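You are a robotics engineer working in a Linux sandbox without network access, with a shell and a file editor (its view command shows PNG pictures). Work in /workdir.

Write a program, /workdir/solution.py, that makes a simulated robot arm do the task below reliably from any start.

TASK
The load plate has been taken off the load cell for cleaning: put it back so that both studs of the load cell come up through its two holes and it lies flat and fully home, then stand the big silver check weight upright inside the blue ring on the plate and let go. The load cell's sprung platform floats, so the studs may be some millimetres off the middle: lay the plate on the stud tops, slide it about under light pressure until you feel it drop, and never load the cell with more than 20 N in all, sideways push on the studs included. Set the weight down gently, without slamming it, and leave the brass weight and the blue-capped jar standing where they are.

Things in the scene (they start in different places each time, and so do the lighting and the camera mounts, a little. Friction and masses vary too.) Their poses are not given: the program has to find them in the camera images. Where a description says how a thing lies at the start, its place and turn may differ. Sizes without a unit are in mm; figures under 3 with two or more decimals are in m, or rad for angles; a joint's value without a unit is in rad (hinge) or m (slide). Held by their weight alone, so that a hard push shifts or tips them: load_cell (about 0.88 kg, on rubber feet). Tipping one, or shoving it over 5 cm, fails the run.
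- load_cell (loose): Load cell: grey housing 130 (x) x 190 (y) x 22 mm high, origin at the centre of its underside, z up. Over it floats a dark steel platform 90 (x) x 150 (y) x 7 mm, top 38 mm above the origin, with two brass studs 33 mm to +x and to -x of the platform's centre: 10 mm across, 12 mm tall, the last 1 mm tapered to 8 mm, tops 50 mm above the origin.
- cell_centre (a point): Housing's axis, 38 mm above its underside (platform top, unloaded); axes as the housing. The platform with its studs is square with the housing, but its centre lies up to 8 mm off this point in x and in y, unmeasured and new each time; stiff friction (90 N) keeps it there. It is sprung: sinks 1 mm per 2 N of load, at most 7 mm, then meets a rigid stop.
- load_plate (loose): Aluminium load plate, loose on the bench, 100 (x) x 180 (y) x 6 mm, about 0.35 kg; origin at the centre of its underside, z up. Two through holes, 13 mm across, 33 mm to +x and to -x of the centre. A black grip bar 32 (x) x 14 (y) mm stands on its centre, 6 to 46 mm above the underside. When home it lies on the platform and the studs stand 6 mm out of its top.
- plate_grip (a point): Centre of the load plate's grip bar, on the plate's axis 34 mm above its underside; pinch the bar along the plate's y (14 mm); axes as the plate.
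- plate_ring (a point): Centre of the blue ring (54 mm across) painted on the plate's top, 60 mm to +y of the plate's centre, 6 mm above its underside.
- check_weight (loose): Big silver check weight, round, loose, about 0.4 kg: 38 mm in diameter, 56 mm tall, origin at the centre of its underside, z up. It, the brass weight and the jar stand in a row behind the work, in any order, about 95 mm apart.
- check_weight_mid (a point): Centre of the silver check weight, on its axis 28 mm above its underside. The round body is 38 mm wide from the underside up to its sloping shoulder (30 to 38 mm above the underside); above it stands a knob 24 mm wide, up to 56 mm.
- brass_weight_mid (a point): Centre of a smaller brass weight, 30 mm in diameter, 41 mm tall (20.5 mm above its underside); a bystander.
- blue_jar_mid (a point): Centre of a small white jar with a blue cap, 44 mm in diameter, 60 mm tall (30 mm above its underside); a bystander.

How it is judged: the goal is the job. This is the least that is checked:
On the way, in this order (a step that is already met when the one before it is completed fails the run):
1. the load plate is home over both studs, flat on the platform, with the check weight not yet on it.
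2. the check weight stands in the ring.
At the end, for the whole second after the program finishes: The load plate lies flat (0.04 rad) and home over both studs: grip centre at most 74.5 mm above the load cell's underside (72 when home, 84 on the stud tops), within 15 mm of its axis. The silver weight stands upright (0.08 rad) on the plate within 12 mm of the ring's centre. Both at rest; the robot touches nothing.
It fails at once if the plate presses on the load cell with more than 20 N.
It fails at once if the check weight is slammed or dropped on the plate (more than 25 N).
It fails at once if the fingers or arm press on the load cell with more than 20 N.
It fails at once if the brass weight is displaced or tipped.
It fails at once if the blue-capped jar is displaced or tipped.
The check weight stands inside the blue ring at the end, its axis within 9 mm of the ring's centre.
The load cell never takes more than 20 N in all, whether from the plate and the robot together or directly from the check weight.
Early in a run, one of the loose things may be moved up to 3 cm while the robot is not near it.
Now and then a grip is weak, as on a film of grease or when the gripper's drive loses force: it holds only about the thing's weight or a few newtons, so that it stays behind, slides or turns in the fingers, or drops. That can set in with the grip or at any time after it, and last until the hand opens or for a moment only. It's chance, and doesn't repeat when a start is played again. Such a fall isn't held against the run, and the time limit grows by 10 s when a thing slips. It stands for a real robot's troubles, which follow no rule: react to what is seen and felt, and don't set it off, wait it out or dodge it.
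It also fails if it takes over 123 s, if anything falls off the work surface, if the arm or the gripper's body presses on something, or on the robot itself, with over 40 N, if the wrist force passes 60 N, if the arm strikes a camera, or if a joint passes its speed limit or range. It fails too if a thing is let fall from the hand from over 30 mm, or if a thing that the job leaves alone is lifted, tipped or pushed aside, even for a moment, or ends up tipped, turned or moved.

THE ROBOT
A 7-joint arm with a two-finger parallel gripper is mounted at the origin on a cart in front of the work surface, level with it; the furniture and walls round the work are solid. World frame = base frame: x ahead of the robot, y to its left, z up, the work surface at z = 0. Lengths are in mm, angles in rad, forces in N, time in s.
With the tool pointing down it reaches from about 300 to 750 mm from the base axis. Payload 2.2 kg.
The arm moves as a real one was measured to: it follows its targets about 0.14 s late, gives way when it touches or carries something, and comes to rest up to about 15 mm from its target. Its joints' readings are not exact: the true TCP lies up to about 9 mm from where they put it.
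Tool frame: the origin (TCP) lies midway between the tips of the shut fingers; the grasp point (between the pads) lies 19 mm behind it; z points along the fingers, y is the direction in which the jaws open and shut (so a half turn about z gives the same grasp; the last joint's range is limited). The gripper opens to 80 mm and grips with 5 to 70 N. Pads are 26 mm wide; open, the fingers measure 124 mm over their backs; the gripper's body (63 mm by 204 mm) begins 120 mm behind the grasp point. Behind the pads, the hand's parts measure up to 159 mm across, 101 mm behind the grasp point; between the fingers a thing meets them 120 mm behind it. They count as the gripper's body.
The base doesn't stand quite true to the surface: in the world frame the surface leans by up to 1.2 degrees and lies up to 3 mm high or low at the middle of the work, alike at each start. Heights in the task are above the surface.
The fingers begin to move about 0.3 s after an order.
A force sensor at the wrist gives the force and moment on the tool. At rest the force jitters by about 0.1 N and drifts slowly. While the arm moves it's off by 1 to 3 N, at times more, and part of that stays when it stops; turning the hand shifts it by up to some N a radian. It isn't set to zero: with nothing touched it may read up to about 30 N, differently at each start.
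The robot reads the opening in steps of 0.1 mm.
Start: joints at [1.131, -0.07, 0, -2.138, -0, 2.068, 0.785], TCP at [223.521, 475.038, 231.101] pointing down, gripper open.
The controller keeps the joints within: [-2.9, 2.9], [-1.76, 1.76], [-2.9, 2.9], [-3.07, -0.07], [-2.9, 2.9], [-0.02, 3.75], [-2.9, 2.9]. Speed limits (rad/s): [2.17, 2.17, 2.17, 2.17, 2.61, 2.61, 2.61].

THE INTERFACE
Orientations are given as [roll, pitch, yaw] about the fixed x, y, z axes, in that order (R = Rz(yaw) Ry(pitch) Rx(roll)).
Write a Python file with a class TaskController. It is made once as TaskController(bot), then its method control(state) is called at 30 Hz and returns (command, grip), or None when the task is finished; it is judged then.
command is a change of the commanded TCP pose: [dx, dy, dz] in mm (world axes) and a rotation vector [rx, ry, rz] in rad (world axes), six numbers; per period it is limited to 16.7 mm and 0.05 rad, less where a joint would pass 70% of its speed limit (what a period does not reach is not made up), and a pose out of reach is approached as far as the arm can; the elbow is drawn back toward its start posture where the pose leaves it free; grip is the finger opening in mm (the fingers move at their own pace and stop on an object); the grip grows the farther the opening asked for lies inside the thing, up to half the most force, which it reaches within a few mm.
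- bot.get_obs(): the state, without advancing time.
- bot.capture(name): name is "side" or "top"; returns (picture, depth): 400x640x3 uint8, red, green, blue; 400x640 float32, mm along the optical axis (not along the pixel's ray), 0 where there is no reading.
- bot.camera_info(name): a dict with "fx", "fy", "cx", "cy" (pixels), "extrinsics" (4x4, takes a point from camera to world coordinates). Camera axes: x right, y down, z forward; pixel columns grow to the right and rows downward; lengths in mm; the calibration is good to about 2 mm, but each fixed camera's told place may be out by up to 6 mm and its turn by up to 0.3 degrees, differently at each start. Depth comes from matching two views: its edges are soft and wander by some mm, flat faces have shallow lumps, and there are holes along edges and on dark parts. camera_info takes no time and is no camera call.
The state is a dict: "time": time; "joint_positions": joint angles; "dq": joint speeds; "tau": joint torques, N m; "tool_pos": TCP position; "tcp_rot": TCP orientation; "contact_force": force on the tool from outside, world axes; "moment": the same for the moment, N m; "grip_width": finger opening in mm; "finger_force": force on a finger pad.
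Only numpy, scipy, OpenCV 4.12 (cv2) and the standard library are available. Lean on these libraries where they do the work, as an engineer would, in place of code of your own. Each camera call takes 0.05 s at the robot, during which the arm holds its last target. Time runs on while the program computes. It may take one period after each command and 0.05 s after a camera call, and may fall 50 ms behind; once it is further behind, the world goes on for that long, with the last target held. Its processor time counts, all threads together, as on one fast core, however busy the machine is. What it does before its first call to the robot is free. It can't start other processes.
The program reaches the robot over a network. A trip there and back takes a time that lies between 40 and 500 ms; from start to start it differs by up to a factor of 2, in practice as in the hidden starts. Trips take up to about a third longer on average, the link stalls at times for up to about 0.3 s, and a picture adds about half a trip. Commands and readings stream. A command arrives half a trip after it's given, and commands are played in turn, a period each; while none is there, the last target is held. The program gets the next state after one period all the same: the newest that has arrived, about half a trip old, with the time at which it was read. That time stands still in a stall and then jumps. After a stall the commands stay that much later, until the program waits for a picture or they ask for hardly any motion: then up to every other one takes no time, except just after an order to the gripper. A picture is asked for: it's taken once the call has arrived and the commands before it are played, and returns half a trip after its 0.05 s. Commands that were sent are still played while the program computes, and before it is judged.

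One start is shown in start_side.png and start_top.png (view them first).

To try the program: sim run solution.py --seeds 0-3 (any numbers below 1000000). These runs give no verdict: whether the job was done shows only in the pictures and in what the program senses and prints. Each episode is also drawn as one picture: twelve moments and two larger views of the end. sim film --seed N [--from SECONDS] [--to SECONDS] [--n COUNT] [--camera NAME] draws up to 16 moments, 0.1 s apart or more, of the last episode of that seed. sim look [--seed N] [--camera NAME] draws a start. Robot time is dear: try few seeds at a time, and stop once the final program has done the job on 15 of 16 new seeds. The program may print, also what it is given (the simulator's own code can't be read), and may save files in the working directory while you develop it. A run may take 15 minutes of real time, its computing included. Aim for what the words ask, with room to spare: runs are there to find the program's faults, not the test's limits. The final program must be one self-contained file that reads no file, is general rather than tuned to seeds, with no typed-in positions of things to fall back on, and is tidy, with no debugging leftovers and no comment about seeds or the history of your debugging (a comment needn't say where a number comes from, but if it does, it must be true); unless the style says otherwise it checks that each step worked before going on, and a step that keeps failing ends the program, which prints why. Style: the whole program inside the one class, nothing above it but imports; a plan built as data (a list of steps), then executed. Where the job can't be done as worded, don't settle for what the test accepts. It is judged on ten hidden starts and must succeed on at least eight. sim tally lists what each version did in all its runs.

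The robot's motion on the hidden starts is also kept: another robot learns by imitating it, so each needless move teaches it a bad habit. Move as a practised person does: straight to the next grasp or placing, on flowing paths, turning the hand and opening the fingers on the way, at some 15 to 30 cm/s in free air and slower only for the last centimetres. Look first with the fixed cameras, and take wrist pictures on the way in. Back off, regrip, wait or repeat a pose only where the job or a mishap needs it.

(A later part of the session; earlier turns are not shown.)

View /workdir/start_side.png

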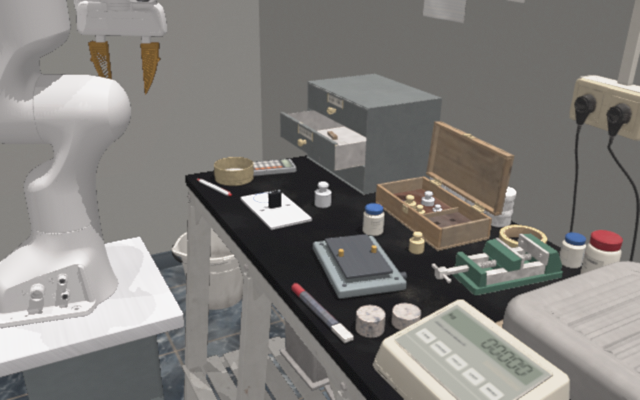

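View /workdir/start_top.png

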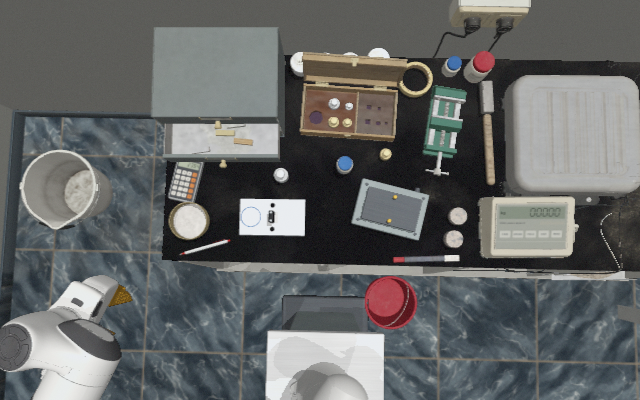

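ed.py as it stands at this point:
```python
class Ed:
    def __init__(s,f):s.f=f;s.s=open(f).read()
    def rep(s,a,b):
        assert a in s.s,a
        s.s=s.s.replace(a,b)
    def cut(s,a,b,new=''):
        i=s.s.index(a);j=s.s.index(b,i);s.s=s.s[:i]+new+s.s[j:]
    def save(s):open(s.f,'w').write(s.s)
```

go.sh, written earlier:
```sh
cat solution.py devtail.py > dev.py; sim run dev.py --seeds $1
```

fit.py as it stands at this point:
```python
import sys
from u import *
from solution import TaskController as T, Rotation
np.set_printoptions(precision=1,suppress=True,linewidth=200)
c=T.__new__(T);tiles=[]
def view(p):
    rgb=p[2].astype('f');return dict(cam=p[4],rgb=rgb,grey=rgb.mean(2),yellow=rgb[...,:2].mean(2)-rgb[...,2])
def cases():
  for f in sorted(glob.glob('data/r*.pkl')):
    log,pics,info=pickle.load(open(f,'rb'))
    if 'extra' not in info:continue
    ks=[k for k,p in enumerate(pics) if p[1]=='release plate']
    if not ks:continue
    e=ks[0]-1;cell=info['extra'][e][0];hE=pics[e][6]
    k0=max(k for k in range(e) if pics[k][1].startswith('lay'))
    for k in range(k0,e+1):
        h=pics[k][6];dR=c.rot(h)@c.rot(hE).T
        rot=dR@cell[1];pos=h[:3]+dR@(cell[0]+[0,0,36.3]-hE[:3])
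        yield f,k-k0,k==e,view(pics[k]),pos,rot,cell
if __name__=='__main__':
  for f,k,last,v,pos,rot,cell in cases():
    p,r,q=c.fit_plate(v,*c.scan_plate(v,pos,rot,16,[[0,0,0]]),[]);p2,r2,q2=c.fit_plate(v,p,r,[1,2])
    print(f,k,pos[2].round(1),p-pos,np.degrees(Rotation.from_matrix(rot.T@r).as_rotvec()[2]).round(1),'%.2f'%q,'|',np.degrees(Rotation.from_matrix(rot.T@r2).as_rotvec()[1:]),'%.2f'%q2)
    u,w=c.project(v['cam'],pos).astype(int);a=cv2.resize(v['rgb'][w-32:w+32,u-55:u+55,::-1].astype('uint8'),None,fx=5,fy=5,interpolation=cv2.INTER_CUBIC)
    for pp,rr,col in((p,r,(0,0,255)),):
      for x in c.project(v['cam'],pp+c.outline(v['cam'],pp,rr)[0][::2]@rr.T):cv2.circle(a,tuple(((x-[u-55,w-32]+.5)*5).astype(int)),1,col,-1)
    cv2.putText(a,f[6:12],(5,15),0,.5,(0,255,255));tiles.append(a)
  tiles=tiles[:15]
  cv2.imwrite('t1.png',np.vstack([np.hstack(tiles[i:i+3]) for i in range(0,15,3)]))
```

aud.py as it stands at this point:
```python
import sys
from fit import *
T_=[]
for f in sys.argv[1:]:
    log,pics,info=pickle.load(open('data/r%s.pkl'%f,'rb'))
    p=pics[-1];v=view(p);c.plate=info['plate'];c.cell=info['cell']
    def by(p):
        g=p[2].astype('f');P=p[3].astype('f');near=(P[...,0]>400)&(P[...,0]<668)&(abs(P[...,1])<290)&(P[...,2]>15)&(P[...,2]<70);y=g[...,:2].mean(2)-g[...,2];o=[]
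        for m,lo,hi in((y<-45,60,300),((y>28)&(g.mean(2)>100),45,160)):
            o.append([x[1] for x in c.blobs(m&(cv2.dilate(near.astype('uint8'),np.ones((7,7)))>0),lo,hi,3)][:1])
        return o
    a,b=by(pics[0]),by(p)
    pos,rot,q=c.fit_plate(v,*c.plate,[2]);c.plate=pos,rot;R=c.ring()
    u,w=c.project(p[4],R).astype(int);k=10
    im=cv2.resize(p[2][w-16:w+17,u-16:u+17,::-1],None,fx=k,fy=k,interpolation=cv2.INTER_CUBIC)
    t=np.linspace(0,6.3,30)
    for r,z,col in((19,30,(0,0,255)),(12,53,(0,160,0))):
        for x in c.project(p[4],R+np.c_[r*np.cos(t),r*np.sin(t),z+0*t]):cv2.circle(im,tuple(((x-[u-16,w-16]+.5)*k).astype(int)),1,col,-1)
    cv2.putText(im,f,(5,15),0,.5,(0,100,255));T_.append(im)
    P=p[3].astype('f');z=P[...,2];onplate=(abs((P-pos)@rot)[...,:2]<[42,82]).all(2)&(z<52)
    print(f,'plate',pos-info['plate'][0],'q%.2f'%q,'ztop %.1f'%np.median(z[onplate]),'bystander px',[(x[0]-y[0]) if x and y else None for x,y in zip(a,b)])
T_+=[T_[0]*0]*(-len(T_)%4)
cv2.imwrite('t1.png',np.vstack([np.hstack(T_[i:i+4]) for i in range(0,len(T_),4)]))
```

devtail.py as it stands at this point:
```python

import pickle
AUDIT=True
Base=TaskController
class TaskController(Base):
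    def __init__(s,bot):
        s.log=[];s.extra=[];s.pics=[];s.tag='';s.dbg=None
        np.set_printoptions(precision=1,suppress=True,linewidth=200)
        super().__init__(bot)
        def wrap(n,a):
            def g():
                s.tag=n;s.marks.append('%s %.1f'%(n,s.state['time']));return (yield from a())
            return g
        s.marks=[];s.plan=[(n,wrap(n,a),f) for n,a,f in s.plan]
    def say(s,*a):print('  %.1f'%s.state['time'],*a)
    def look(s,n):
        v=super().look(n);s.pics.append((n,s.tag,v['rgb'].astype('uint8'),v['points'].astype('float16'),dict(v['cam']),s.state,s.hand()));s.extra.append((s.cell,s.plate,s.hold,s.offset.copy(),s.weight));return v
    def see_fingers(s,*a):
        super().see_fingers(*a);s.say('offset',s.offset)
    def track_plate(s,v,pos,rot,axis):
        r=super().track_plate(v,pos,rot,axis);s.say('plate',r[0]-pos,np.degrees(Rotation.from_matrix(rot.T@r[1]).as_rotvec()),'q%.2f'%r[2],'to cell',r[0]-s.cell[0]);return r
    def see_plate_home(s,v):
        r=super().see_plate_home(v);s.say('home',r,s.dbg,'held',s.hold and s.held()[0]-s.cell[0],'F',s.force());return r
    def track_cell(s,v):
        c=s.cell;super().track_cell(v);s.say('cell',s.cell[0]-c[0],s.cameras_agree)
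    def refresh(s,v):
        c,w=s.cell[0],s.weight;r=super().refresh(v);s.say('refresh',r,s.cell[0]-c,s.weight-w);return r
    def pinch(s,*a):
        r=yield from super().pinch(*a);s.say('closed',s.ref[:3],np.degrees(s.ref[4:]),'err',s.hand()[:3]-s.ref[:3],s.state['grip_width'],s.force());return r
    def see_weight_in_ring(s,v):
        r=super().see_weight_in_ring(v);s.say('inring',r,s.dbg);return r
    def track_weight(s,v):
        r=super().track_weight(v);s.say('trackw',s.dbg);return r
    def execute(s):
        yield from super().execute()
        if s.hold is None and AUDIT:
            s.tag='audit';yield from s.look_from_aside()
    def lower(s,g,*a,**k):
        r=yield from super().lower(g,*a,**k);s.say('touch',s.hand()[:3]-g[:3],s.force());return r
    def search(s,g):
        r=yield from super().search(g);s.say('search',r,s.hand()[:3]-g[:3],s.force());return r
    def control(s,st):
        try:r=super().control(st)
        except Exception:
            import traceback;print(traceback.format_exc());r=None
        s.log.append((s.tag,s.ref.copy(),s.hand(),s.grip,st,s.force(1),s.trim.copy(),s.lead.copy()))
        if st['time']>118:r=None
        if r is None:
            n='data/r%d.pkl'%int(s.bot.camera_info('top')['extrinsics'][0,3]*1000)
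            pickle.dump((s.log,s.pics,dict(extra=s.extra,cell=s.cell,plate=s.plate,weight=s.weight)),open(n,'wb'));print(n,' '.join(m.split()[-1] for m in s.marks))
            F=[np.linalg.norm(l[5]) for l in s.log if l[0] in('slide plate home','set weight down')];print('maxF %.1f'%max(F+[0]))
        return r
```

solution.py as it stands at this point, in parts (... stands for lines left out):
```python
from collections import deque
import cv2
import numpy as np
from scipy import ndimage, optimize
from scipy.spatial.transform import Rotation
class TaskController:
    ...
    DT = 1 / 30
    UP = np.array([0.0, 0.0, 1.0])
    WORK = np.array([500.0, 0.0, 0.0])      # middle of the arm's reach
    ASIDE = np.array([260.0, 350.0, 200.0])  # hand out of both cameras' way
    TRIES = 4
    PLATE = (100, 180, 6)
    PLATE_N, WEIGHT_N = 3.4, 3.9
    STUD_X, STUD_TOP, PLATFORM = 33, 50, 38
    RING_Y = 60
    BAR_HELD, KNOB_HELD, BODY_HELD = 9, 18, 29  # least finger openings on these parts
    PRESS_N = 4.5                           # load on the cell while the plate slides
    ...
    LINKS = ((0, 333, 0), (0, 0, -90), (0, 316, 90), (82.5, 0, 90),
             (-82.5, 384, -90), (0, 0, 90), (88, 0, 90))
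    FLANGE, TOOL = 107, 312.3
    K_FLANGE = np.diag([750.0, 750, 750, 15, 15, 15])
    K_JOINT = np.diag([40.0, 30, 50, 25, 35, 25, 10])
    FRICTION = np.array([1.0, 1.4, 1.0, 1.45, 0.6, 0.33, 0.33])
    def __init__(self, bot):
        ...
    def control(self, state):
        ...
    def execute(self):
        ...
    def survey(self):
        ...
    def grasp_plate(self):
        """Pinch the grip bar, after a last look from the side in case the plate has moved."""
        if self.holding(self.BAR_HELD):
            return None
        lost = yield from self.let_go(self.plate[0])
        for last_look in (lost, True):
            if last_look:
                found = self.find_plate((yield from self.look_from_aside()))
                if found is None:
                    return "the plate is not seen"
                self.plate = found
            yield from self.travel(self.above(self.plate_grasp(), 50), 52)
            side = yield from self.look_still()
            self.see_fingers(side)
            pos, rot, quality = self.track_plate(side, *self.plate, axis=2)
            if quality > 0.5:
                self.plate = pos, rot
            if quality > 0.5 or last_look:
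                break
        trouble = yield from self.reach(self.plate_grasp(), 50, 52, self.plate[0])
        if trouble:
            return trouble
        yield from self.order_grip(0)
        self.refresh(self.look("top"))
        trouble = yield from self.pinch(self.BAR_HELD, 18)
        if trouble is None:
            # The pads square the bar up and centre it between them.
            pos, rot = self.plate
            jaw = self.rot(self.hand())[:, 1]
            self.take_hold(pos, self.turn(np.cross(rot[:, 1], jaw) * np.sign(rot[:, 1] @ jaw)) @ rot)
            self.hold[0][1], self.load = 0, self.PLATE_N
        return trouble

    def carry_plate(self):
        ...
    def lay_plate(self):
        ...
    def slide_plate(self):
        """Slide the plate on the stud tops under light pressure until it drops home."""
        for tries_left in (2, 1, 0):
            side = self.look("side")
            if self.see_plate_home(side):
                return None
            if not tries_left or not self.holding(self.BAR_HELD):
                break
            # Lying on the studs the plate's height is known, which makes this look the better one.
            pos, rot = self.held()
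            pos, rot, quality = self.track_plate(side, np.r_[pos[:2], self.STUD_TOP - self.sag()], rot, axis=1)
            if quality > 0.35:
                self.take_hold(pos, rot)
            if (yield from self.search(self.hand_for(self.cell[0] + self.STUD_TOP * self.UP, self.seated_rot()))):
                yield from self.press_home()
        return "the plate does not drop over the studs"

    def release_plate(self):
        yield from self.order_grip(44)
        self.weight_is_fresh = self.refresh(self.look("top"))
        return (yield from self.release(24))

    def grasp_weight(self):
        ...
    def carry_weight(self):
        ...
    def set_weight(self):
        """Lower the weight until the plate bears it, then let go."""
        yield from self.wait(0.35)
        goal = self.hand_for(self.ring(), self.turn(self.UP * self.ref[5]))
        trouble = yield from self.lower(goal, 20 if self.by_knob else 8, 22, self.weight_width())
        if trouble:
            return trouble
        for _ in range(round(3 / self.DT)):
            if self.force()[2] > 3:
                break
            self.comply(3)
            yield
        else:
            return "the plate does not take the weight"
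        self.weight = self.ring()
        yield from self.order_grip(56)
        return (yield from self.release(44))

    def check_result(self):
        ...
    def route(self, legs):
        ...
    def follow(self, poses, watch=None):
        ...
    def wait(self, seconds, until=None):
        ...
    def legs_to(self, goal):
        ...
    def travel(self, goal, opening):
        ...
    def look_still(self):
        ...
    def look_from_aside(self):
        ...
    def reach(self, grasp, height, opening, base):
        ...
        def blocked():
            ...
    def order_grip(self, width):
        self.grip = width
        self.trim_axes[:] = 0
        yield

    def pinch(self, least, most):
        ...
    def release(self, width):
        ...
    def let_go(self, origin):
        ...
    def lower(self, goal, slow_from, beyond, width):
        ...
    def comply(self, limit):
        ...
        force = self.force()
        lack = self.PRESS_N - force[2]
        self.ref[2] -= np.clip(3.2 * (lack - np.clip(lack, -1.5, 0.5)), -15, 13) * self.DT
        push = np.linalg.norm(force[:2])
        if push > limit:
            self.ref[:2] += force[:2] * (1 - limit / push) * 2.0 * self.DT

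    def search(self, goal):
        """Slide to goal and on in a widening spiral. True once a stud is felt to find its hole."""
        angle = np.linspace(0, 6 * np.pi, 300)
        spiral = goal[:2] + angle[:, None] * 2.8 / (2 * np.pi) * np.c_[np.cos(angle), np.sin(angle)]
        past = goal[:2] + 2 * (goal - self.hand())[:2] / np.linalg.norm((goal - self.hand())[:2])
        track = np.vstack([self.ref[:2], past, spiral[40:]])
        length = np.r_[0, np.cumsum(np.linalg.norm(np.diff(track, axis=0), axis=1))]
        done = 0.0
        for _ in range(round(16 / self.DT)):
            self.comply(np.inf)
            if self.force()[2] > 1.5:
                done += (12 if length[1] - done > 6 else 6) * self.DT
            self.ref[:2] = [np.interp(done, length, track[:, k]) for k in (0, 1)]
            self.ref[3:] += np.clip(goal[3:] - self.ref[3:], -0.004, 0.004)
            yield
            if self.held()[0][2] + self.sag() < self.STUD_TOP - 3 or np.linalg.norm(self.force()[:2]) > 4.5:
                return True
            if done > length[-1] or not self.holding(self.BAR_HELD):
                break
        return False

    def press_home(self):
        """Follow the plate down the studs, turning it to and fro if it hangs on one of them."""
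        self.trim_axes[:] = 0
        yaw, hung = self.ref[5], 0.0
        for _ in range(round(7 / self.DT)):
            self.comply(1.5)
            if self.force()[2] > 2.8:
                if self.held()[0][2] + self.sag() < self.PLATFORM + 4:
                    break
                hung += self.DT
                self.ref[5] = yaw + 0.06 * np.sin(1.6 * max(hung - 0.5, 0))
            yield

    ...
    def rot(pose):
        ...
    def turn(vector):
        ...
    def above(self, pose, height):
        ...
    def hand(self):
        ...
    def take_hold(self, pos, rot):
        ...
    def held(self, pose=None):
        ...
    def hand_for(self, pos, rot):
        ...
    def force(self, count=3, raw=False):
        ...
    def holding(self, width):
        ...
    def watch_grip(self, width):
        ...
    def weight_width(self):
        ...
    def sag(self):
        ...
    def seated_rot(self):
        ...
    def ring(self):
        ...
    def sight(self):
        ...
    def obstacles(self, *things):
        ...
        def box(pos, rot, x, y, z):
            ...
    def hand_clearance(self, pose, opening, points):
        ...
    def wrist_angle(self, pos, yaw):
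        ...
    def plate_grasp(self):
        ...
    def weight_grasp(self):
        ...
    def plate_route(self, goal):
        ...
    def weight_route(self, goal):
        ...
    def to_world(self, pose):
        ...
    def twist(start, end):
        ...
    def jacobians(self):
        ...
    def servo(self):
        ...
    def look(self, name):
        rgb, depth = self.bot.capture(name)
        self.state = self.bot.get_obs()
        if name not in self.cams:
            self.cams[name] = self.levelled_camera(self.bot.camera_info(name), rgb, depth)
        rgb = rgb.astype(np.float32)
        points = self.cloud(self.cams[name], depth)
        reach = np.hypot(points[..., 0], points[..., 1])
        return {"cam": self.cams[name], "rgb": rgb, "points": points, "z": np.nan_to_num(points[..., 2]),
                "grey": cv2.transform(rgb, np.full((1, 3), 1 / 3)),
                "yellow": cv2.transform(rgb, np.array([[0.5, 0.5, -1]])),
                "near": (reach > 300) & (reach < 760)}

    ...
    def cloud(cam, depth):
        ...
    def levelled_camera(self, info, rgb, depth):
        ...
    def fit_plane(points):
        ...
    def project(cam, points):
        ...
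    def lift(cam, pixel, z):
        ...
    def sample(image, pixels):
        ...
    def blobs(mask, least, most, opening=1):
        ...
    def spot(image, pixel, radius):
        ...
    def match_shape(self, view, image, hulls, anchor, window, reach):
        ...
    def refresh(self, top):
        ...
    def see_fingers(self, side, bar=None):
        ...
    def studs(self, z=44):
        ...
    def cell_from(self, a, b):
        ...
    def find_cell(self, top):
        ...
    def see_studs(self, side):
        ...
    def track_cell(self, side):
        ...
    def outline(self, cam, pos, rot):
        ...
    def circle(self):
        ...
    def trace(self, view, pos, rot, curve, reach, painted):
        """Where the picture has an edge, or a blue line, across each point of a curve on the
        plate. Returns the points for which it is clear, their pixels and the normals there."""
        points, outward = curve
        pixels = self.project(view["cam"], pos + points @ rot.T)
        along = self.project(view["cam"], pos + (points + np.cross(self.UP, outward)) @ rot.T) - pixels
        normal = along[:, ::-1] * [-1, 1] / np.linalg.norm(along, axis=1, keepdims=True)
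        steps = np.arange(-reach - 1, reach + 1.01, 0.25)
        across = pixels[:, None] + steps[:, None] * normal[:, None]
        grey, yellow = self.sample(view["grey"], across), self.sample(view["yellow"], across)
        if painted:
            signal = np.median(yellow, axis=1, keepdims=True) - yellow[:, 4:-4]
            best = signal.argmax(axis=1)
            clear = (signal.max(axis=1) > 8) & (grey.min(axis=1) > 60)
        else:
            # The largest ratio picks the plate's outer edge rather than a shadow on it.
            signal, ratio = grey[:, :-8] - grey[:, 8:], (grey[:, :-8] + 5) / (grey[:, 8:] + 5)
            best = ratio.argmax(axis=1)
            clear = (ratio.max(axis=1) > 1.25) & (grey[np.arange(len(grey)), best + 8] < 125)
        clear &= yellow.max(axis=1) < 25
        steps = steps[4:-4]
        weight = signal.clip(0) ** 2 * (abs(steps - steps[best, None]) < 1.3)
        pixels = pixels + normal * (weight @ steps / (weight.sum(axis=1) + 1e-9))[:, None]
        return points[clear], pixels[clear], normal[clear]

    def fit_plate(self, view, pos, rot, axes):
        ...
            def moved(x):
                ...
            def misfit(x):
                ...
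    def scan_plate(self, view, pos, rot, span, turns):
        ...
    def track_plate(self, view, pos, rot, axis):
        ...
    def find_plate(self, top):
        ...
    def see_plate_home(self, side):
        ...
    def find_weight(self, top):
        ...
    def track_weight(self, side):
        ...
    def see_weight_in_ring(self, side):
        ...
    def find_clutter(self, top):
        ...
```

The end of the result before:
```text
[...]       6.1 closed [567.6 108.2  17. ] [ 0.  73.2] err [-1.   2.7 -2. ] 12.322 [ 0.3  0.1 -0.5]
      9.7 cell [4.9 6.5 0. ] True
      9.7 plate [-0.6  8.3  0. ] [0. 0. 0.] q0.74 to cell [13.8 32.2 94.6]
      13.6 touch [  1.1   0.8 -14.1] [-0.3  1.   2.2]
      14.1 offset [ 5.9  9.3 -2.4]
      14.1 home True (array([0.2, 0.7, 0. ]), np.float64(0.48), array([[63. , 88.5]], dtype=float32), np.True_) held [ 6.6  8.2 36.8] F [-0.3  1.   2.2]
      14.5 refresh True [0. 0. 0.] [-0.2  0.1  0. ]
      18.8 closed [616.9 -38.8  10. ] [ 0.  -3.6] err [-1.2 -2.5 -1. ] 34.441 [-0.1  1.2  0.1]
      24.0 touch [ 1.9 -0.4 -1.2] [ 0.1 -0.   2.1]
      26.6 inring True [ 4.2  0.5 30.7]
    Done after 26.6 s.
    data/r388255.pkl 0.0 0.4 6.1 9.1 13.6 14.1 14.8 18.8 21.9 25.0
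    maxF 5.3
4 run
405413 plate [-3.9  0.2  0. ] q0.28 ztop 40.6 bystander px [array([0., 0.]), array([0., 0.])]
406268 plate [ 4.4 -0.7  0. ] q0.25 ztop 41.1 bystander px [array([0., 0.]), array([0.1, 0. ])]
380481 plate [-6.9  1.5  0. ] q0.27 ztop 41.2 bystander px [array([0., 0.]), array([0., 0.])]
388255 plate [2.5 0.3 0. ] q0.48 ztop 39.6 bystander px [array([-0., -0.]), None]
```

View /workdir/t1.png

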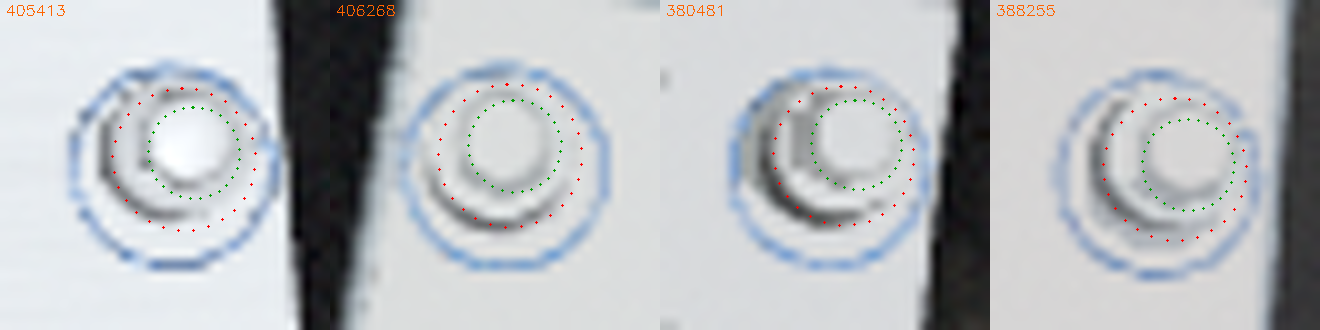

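```bash
cd /workdir; python3 - <<'E'
from ed import Ed
e=Ed('solution.py')
e.cut('        for tries_left in (2, 1, 0):','    def release_plate','''        yield from self.bear(0.25)
        for tries_left in (2, 1, 0):
            if self.caught():
                yield from self.press_home()
            side = self.look("side")
            if self.see_plate_home(side):
                return None
            if not tries_left or not self.holding(self.BAR_HELD):
                break
            if tries_left == 2 and self.caught():
                continue
            # Lying on the studs the plate's height is known, which makes this look the better one.
            pos, rot = self.held()
            pos, rot, quality = self.track_plate(side, np.r_[pos[:2], self.STUD_TOP - self.sag()], rot, axis=1)
            if quality > 0.35:
                self.take_hold(pos, rot)
            yield from self.search(self.hand_for(self.cell[0] + self.STUD_TOP * self.UP, self.seated_rot()))
        return "the plate does not drop over the studs"

''')
e.cut('        for _ in range(round(3 / self.DT)):\n            if self.force()[2] > 3','        self.weight = self.ring()','''        if not (yield from self.bear(0)):
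            return "the plate does not take the weight"
''')
e.rep('    def search(','''    def bear(self, seconds):
        """Press on until the load cell has borne the load for a moment. True if it has."""
        for _ in range(round(3.5 / self.DT)):
            seconds -= self.DT * (self.force()[2] > 3)
            if seconds < 0:
                return True
            self.comply(3)
            yield
        return False

    def caught(self):
        """True if the plate is felt below the stud tops, or held sideways by a stud."""
        return self.held()[0][2] + self.sag() < self.STUD_TOP - 3.5 or np.linalg.norm(self.force()[:2]) > 4.5

    def search(''')
e.rep('spiral. True once a stud is felt to find its hole.','spiral, until a stud is felt to find its hole.')
e.cut('            if self.held()[0][2] + self.sag() < self.STUD_TOP - 3 or','    def press_home','''            if self.caught() or done > length[-1] or not self.holding(self.BAR_HELD):
                return

''')
e.rep('''        self.trim_axes[:] = 0
        yaw, hung''','''        self.trim_axes[:] = 0
        yaw, hung''')
e.rep('''        done = 0.0
''','''        done = 0.0
        self.trim_axes[[0, 1, 5]] = 1
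''')
e.rep('''            # The pads square the bar up and centre it between them.''','''            # The pads square the bar up, centre it between them and give a little under it.''')
e.rep('self.take_hold(pos, self.turn(np.cross','self.take_hold(pos - 1.2 * self.UP, self.turn(np.cross')
e.rep('(ratio.max(axis=1) > 1.25) & (grey[np.arange(len(grey)), best + 8] < 125)','(ratio.max(axis=1) > 1.15) & (grey[np.arange(len(grey)), best + 8] < view["backdrop"])')
e.rep('''                "near": (reach''','''                # From the side, an edge on a light backdrop may be either arris of the plate.
                "backdrop": 125 if name == "side" else 255,
                "near": (reach''')
e.rep('''        self.state = self.bot.get_obs()
        if name''','''        self.state = self.bot.get_obs()
        self.forces.extend([self.state["contact_force"]] * 2)
        if name''')
e.save()
e=Ed('fit.py');e.rep("dict(cam=p[4],","dict(backdrop=125 if p[0]=='side' else 255,points=p[3].astype('f'),z=np.nan_to_num(p[3][...,2].astype('f')),cam=p[4],");e.save()
e=Ed('aud.py');e.rep("c.plate=pos,rot;","R0=c.ring();c.plate=pos,rot;");e.rep("pos-info['plate'][0],","pos-info['plate'][0],'ring',R-R0,");e.save()
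E
cat > g.sh <<'E'
sh go.sh $1;  python3 aud.py $(grep -o 'data/r[0-9]*' last.txt | cut -c7-)
E
sed -i "s/s.say('home',r,s.dbg,'held',s.hold and s.held()\[0\]-s.cell\[0\],'F',s.force())/s.say('home',r,*s.dbg,'z %.1f'%s.held()[0][2],s.force())/" devtail.py; sh g.sh 11-18
```

View /workdir/t1.png

```text
seed 11: ran (32.1 s, 0.38 s of it while the program computed)
  {'wrist_N': 5.41, 'joint_speed': 0.34}
      3.5 offset [-4.7  2.1 -5.5]
      3.5 plate [ 10.7 -21.1   0. ] [ 0.   0.  -0.1] q0.98 to cell [ 51.7 288.4   0. ]
      5.8 refresh True [0. 0. 0.] [0. 0. 0.]
      6.3 closed [518.6 131.8  17. ] [ 0.  47.2] err [-1.2  1.2 -2.1] 12.322 [ 0.3 -0.6 -0.2]
      9.8 cell [7.2 1.4 0. ] True
      9.8 plate [ 7.1  6.3 -0. ] [0. 0. 0.] q0.65 to cell [ 15.8  37.3 100.8]
      12.8 touch [ 1.3  0.3 -2.3] [-0.1  0.7  2. ]
      13.9 offset [ 0.5  7.4 -4. ]
      13.9 home True [0.9 3.4 0. ] 0.62 [[61.  77.2]] True z 38.5 [0.1 0.9 1.5]
      14.4 refresh True [0. 0. 0.] [0. 0. 0.]
      18.6 closed [632.4 -73.2  10. ] [ 0.  10.3] err [-0.7 -2.1 -1.5] 34.441 [-0.3 -0.7  0. ]
      23.7 touch [ 1.6 -0.4 -0.8] [-0.2  0.1  2.1]
      26.4 inring True [ 2.4 -2.8 29.2]
    Done after 26.4 s.
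    data/r381596.pkl 0.0 0.6 6.3 9.1 12.8 13.9 14.6 18.6 21.6 24.7
    maxF 5.2
seed 12: ran (34.4 s, 0.33 s of it while the program computed)
  {'wrist_N': 5.21, 'joint_speed': 0.27}
      3.2 offset [-7.9 10.6 -3.3]
      3.2 plate [-4.5  5.9  0. ] [0.  0.  1.1] q0.89 to cell [-110.7  299.5    0. ]
      5.1 refresh True [20.4  9.   0. ] [0.3 0.5 0. ]
      5.7 closed [406.6 173.   17. ] [0.  6.8] err [ 0.1  1.1 -1.2] 12.019 [ 0.2 -0.6 -0.6]
      8.7 cell [-2.7  5.1  0. ] True
      8.7 plate [3.1 1.  0. ] [0. 0. 0.] q0.56 to cell [25.2 25.7 93.1]
      11.4 touch [-1.1  2.7 -0.9] [-0.8  0.2  2. ]
      12.2 home False [12.  18.7  0. ] 0.76 [[-1.5 -9.8]] False z 47.9 [-0.7  0.7  4.1]
      12.2 plate [0.2 5.  0. ] [0. 0. 0.] q0.65 to cell [ 1.4  6.4 48. ]
      14.5 search None [-0.8  1.2 -4.9] [0.6 1.5 0.5]
      16.1 offset [-2.3 16.2 -5. ]
      16.1 home True [2.8 3.6 0. ] 0.69 [[59.  57.5]] True z 35.0 [-0.7  1.6  3.5]
      16.5 refresh False [0. 0. 0.] [0. 0. 0.]
      19.3 trackw (array([0.8, 0.2]), 0.8836759328842163)
      21.8 closed [ 527.5 -265.5   10. ] [  0.  -62.8] err [ 0.1  1.8 -0.4] 33.835 [-0.4  0.2 -0.1]
      26.8 touch [ 0.6 -1.  -0.8] [-0.1  0.4  2. ]
      29.3 inring True [-4.6 -3.2 28.8]
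    Done after 29.3 s.
    data/r385050.pkl 0.0 0.4 5.7 8.1 11.4 16.1 16.8 21.8 24.8 27.8
    maxF 6.0
seed 13: ran (35.59 s, 0.4 s of it while the program computed)
  {'wrist_N': 4.77, 'joint_speed': 0.55}
      3.6 offset [-3.6  1.8 -5.3]
      3.6 plate [-6.4 -3.4  0. ] [ 0.   0.  -0.2] q0.96 to cell [  9.4 248.    0. ]
      5.7 refresh True [-0.  0.  0.] [ 14.  -20.4   0. ]
      6.2 closed [485.9  71.2  17. ] [ 0.  90.4] err [-2.3  1.7 -2.1] 12.221 [0.4 0.4 0. ]
      9.6 cell [-5.9 -2.7  0. ] True
      9.6 plate [0.7 1.9 0. ] [0. 0. 0.] q0.53 to cell [24.6 34.4 95.2]
      12.8 touch [ 0.3  0.8 -2.4] [-0.   0.1  2. ]
      13.7 home False [10.1 14.7  0. ] 0.85 [[-6.4  9.7]] False z 45.3 [-0.8 -0.1  5.4]
      13.7 plate [-1.7 -0.7  0. ] [0. 0. 0.] q0.70 to cell [-0.5  0.1 47.3]
      19.7 search None [-2.2 -2.5 -4.1] [0.6 0.9 1.2]
      21.4 offset [-2.3  4.6 -4.2]
      21.4 home True [ 1.1 -0.8  0. ] 0.64 [[55.  64.5]] True z 38.1 [-1.4  1.3  4.2]
      22.1 refresh True [0. 0. 0.] [0. 0. 0.]
      26.7 closed [608.2 -91.2  10. ] [  0.  130.6] err [-1.9 -2.2 -1.4] 34.037 [-0.3  0.3  0.4]
    27.7 s, carry weight: the load has slipped
    27.8 s, carry weight: the load has slipped
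      30.3 trackw (array([-0.5,  0.2]), 0.7137662768363953)
      33.0 closed [606.6 -91.5  10. ] [  0.  130.6] err [ 0.  -0.4 -1.8] 32.522000000000006 [-0.2 -0.2 -0.2]
    33.9 s, carry weight: the load has slipped
    34.0 s, carry weight: the load has slipped
    Giving up: 'carry weight' failed 4 times.
    data/r404377.pkl 0.0 0.5 6.2 8.8 12.8 21.4 22.4 26.7 27.7 27.7 27.8 33.0 33.9 33.9
    maxF 7.3
seed 14: ran (29.62 s, 0.28 s of it while the program computed)
  {'wrist_N': 5.18, 'joint_speed': 0.45}
      3.3 offset [-4.7  5.6 -4.5]
      3.3 plate [ 0.5 -3.3  0. ] [0.  0.  0.4] q0.91 to cell [ 33.3 294.5   0. ]
      5.0 refresh True [ 0. -0.  0.] [-14.4   4.7   0. ]
      5.6 closed [524.9 149.6  17. ] [ 0.  12.6] err [-0.8  1.1 -2.7] 12.322 [ 0.6 -1.6 -0.5]
      8.4 cell [ 0.8 -3.2  0. ] True
      8.4 plate [3.8 1.6 0. ] [0. 0. 0.] q0.60 to cell [20.3 35.6 97.4]
      12.1 touch [  0.3   0.  -13.6] [-0.6 -0.3  2.1]
      12.8 offset [-1.7  7.4 -4.2]
      12.8 home True [0.8 1.  0. ] 0.74 [[101.5  61. ]] True z 35.5 [-1.2 -0.2  4.6]
      13.2 refresh True [0. 0. 0.] [0.2 0.  0. ]
      17.3 closed [ 623.  -143.4   10. ] [  0.  -39.2] err [-0.4  1.3 -2.1] 34.34 [-0.3  0.1 -0.2]
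      21.9 touch [ 1.1  0.1 -0.6] [-0.2 -0.   2.1]
      24.2 inring True [ 2.9 -0.2 29.8]
    Done after 24.2 s.
    data/r380424.pkl 0.0 0.4 5.6 7.9 12.1 12.8 13.5 17.3 20.0 22.8
    maxF 4.8
seed 15: ran (33.09 s, 0.17 s of it while the program computed)
  {'wrist_N': 5.23, 'joint_speed': 0.23}
      3.2 offset [-0.9 11.  -2.4]
      3.2 plate [ -8.7 -17.9   0. ] [0.  0.  0.3] q0.94 to cell [-30.  342.7   0. ]
      5.3 refresh True [-0. -0.  0.] [-0.1 -0.   0. ]
      5.8 closed [461.3 170.1  17. ] [ 0.  33.7] err [-3.6 -0.1 -1.9] 12.322 [ 0.7 -1.1 -0.2]
      9.2 cell [2.8 4.4 0. ] True
      9.2 plate [ 2.2 -0.8 -0. ] [0. 0. 0.] q0.66 to cell [16.8 24.3 93.6]
      11.9 touch [ 0.2  1.2 -0.2] [0.2 0.1 2.1]
      12.7 home False [ 7.7 -2.   0. ] 0.59 [[-2.8 -3. ]] False z 48.2 [-0.7  0.2  5.1]
      12.7 plate [1.1 2.9 0. ] [0. 0. 0.] q0.85 to cell [ 2.6  4.3 47.4]
      13.8 search None [-0.2  0.5 -4.3] [ 0.9  0.2 -0.1]
      15.1 offset [ 2.  12.5 -3.4]
      15.1 home True [0.1 0.8 0. ] 0.8 [[58.5 97. ]] True z 35.1 [0.5 0.2 3.8]
      15.6 refresh True [0. 0. 0.] [-0.2 -0.1  0. ]
      19.8 closed [548.8 -22.3  10. ] [ -0.  -13.1] err [-1.5 -2.4 -0.6] 34.037 [0.1 0.5 0. ]
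      24.8 touch [1.2 0.3 0.1] [-0.3  0.1  2.1]
      27.4 inring True [ 3.2 -0.5 31.4]
    Done after 27.4 s.
    data/r384192.pkl 0.0 0.4 5.8 8.4 11.9 15.1 15.9 19.8 22.8 25.8
    maxF 5.5
seed 16: ran (29.3 s, 0.19 s of it while the program computed)
  {'wrist_N': 10.69, 'joint_speed': 0.53}
      3.2 offset [-1.7  0.4 -5.5]
      3.2 plate [3.7 2.2 0. ] [0.  0.  0.3] q0.93 to cell [ 51.  331.1   0. ]
      5.0 refresh True [-0.  0.  0.] [ 0.2 -0.1  0. ]
      5.6 closed [570.  194.6  17.3] [-11.5  17.3] err [-1.1  1.5 -1.9] 12.120000000000001 [ 0.6 -0.7  0.6]
      8.6 cell [3.6 1.4 0. ] True
      8.6 plate [5.4 3.3 0. ] [0. 0. 0.] q0.77 to cell [17.9 30.9 93.2]
      12.4 touch [  1.6   1.6 -15.2] [0.1 1.2 2. ]
      13.3 offset [ 1.5  3.1 -3.7]
      13.3 home True [0.5 0.9 0. ] 0.69 [[ 56.3 107.5]] True z 35.5 [0.2 1.7 4.1]
      13.6 refresh True [0. 0. 0.] [-0.4  0.2  0. ]
      17.4 closed [ 634.3 -111.4   10. ] [  0.  -24.7] err [-1.9 -0.3 -2. ] 34.542 [-0.9  0.1  0.3]
      21.9 touch [ 0.9 -0.6 -0.3] [-0.6  0.2  2.1]
      24.3 inring True [ 3.3 -2.4 30.8]
    Done after 24.3 s.
    data/r377920.pkl 0.0 0.3 5.6 8.1 12.4 13.3 13.9 17.4 20.0 22.9
    maxF 5.0
seed 17: ran (30.54 s, 0.14 s of it while the program computed)
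  {'wrist_N': 12.08, 'joint_speed': 0.48}
      3.6 offset [-7.1  0.4 -6.4]
      3.6 plate [-1.1 -8.   0. ] [0.  0.  0.3] q0.91 to cell [ 70.9 234.9   0. ]
      5.7 refresh True [15.4 16.   0. ] [-0.1 -0.   0. ]
      6.2 closed [570.4 193.8  17.3] [-11.5  16.5] err [ 0.3  1.9 -1.1] 12.019 [-0.1 -0.  -0.1]
      9.1 cell [-0.9 -7.9  0. ] True
      9.1 plate [ 4.7 -0.9  0. ] [0. 0. 0.] q0.76 to cell [22.4 37.7 93.7]
      11.9 touch [-1.3  1.1 -1.7] [-0.1  0.4  2. ]
      12.8 offset [-7.3 -0.9 -3. ]
      12.8 home True [ 6.8 13.8  0. ] 0.73 [[70.5 61.8]] True z 43.5 [0.1 0.6 2. ]
      13.5 refresh True [0. 0. 0.] [0.  0.4 0. ]
      17.6 closed [623.9 -80.3  10. ] [ 0.  -3.8] err [0.  1.5 1.2] 34.34 [-1.4  0.4  0.1]
      22.4 touch [ 2.1  0.3 -1.2] [-0.6  0.4  2.2]
      25.2 inring True [ 4.1  3.9 28.2]
    Done after 25.2 s.
    data/r401363.pkl 0.0 0.5 6.2 8.2 11.9 12.8 13.7 17.6 20.2 23.5
    maxF 5.7
seed 18: ran (28.73 s, 0.07 s of it while the program computed)
  {'wrist_N': 5.11, 'joint_speed': 0.43}
      3.2 offset [-6.2  8.4 -3.9]
      3.2 plate [-4.8  0.5  0. ] [ 0.  0. -0.] q0.93 to cell [  6.6 222.3   0. ]
      4.9 refresh True [-0.1  0.   0. ] [16.3 -1.1  0. ]
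      5.5 closed [493.9 204.2  17. ] [ 0.  55.1] err [-1.3  0.7 -3.3] 13.13 [-0.3 -0.7 -0.7]
      8.8 cell [-4.1 -0.5  0. ] True
      8.8 plate [4.  3.8 0. ] [0. 0. 0.] q0.85 to cell [24.2 34.8 94.8]
      11.6 touch [-0.   0.5 -1.4] [-0.7  0.3  2.1]
      13.5 offset [-2.5 10.9 -3.8]
      13.5 home True [ 0.2 -0.   0. ] 0.81 [[54.7 55. ]] True z 35.6 [-0.7  1.2  4.3]
      13.8 refresh True [0. 0. 0.] [-0.   0.2  0. ]
      17.8 closed [652.  -9.  10.] [ -0.  -12.1] err [-1.8  0.5 -1.5] 34.037 [-0.8 -0.1  0.3]
      21.9 touch [ 0.3 -0.1 -1.5] [0.1 0.  2.2]
      24.2 inring True [ 2.2 -2.2 30. ]
    Done after 24.2 s.
    data/r375018.pkl 0.0 0.3 5.5 8.3 11.6 13.5 14.1 17.8 19.9 22.8
    maxF 4.4
8 run
381596 plate [-2.3 -2.   0. ] ring [-2.3 -2.   0. ] q0.50 ztop 41.7 bystander px [array([0., 0.]), array([0., 0.])]
385050 plate [-1.3 -2.2  0. ] ring [-2.4 -2.   0. ] q0.80 ztop 41.3 bystander px [array([-0.2, -0. ]), array([0., 0.])]
404377 plate [1.8 1.  0. ] ring [1.6 1.  0. ] q0.71 ztop 43.7 bystander px [array([-27.2, -75.1]), array([-36.1, -68.1])]
380424 plate [-0.   0.7  0. ] ring [0.1 0.7 0. ] q0.87 ztop 39.9 bystander px [array([0., 0.]), array([-0.,  0.])]
384192 plate [-1.2  0.1  0. ] ring [-1.3  0.1  0. ] q1.00 ztop 40.7 bystander px [array([0., 0.]), array([0., 0.])]
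377920 plate [-0.2 -2.1  0. ] ring [-0.8 -2.1  0. ] q0.69 ztop 41.2 bystander px [array([0., 0.]), array([-0.1,  0.1])]
401363 plate [-1.2  0.2  0. ] ring [-1.5  0.2  0. ] q0.83 ztop 40.3 bystander px [array([0., 0.]), array([-0., -0.])]
375018 plate [-0.  -2.2  0. ] ring [-0.9 -2.   0. ] q0.62 ztop 40.7 bystander px [array([0., 0.]), array([0., 0.])]
```

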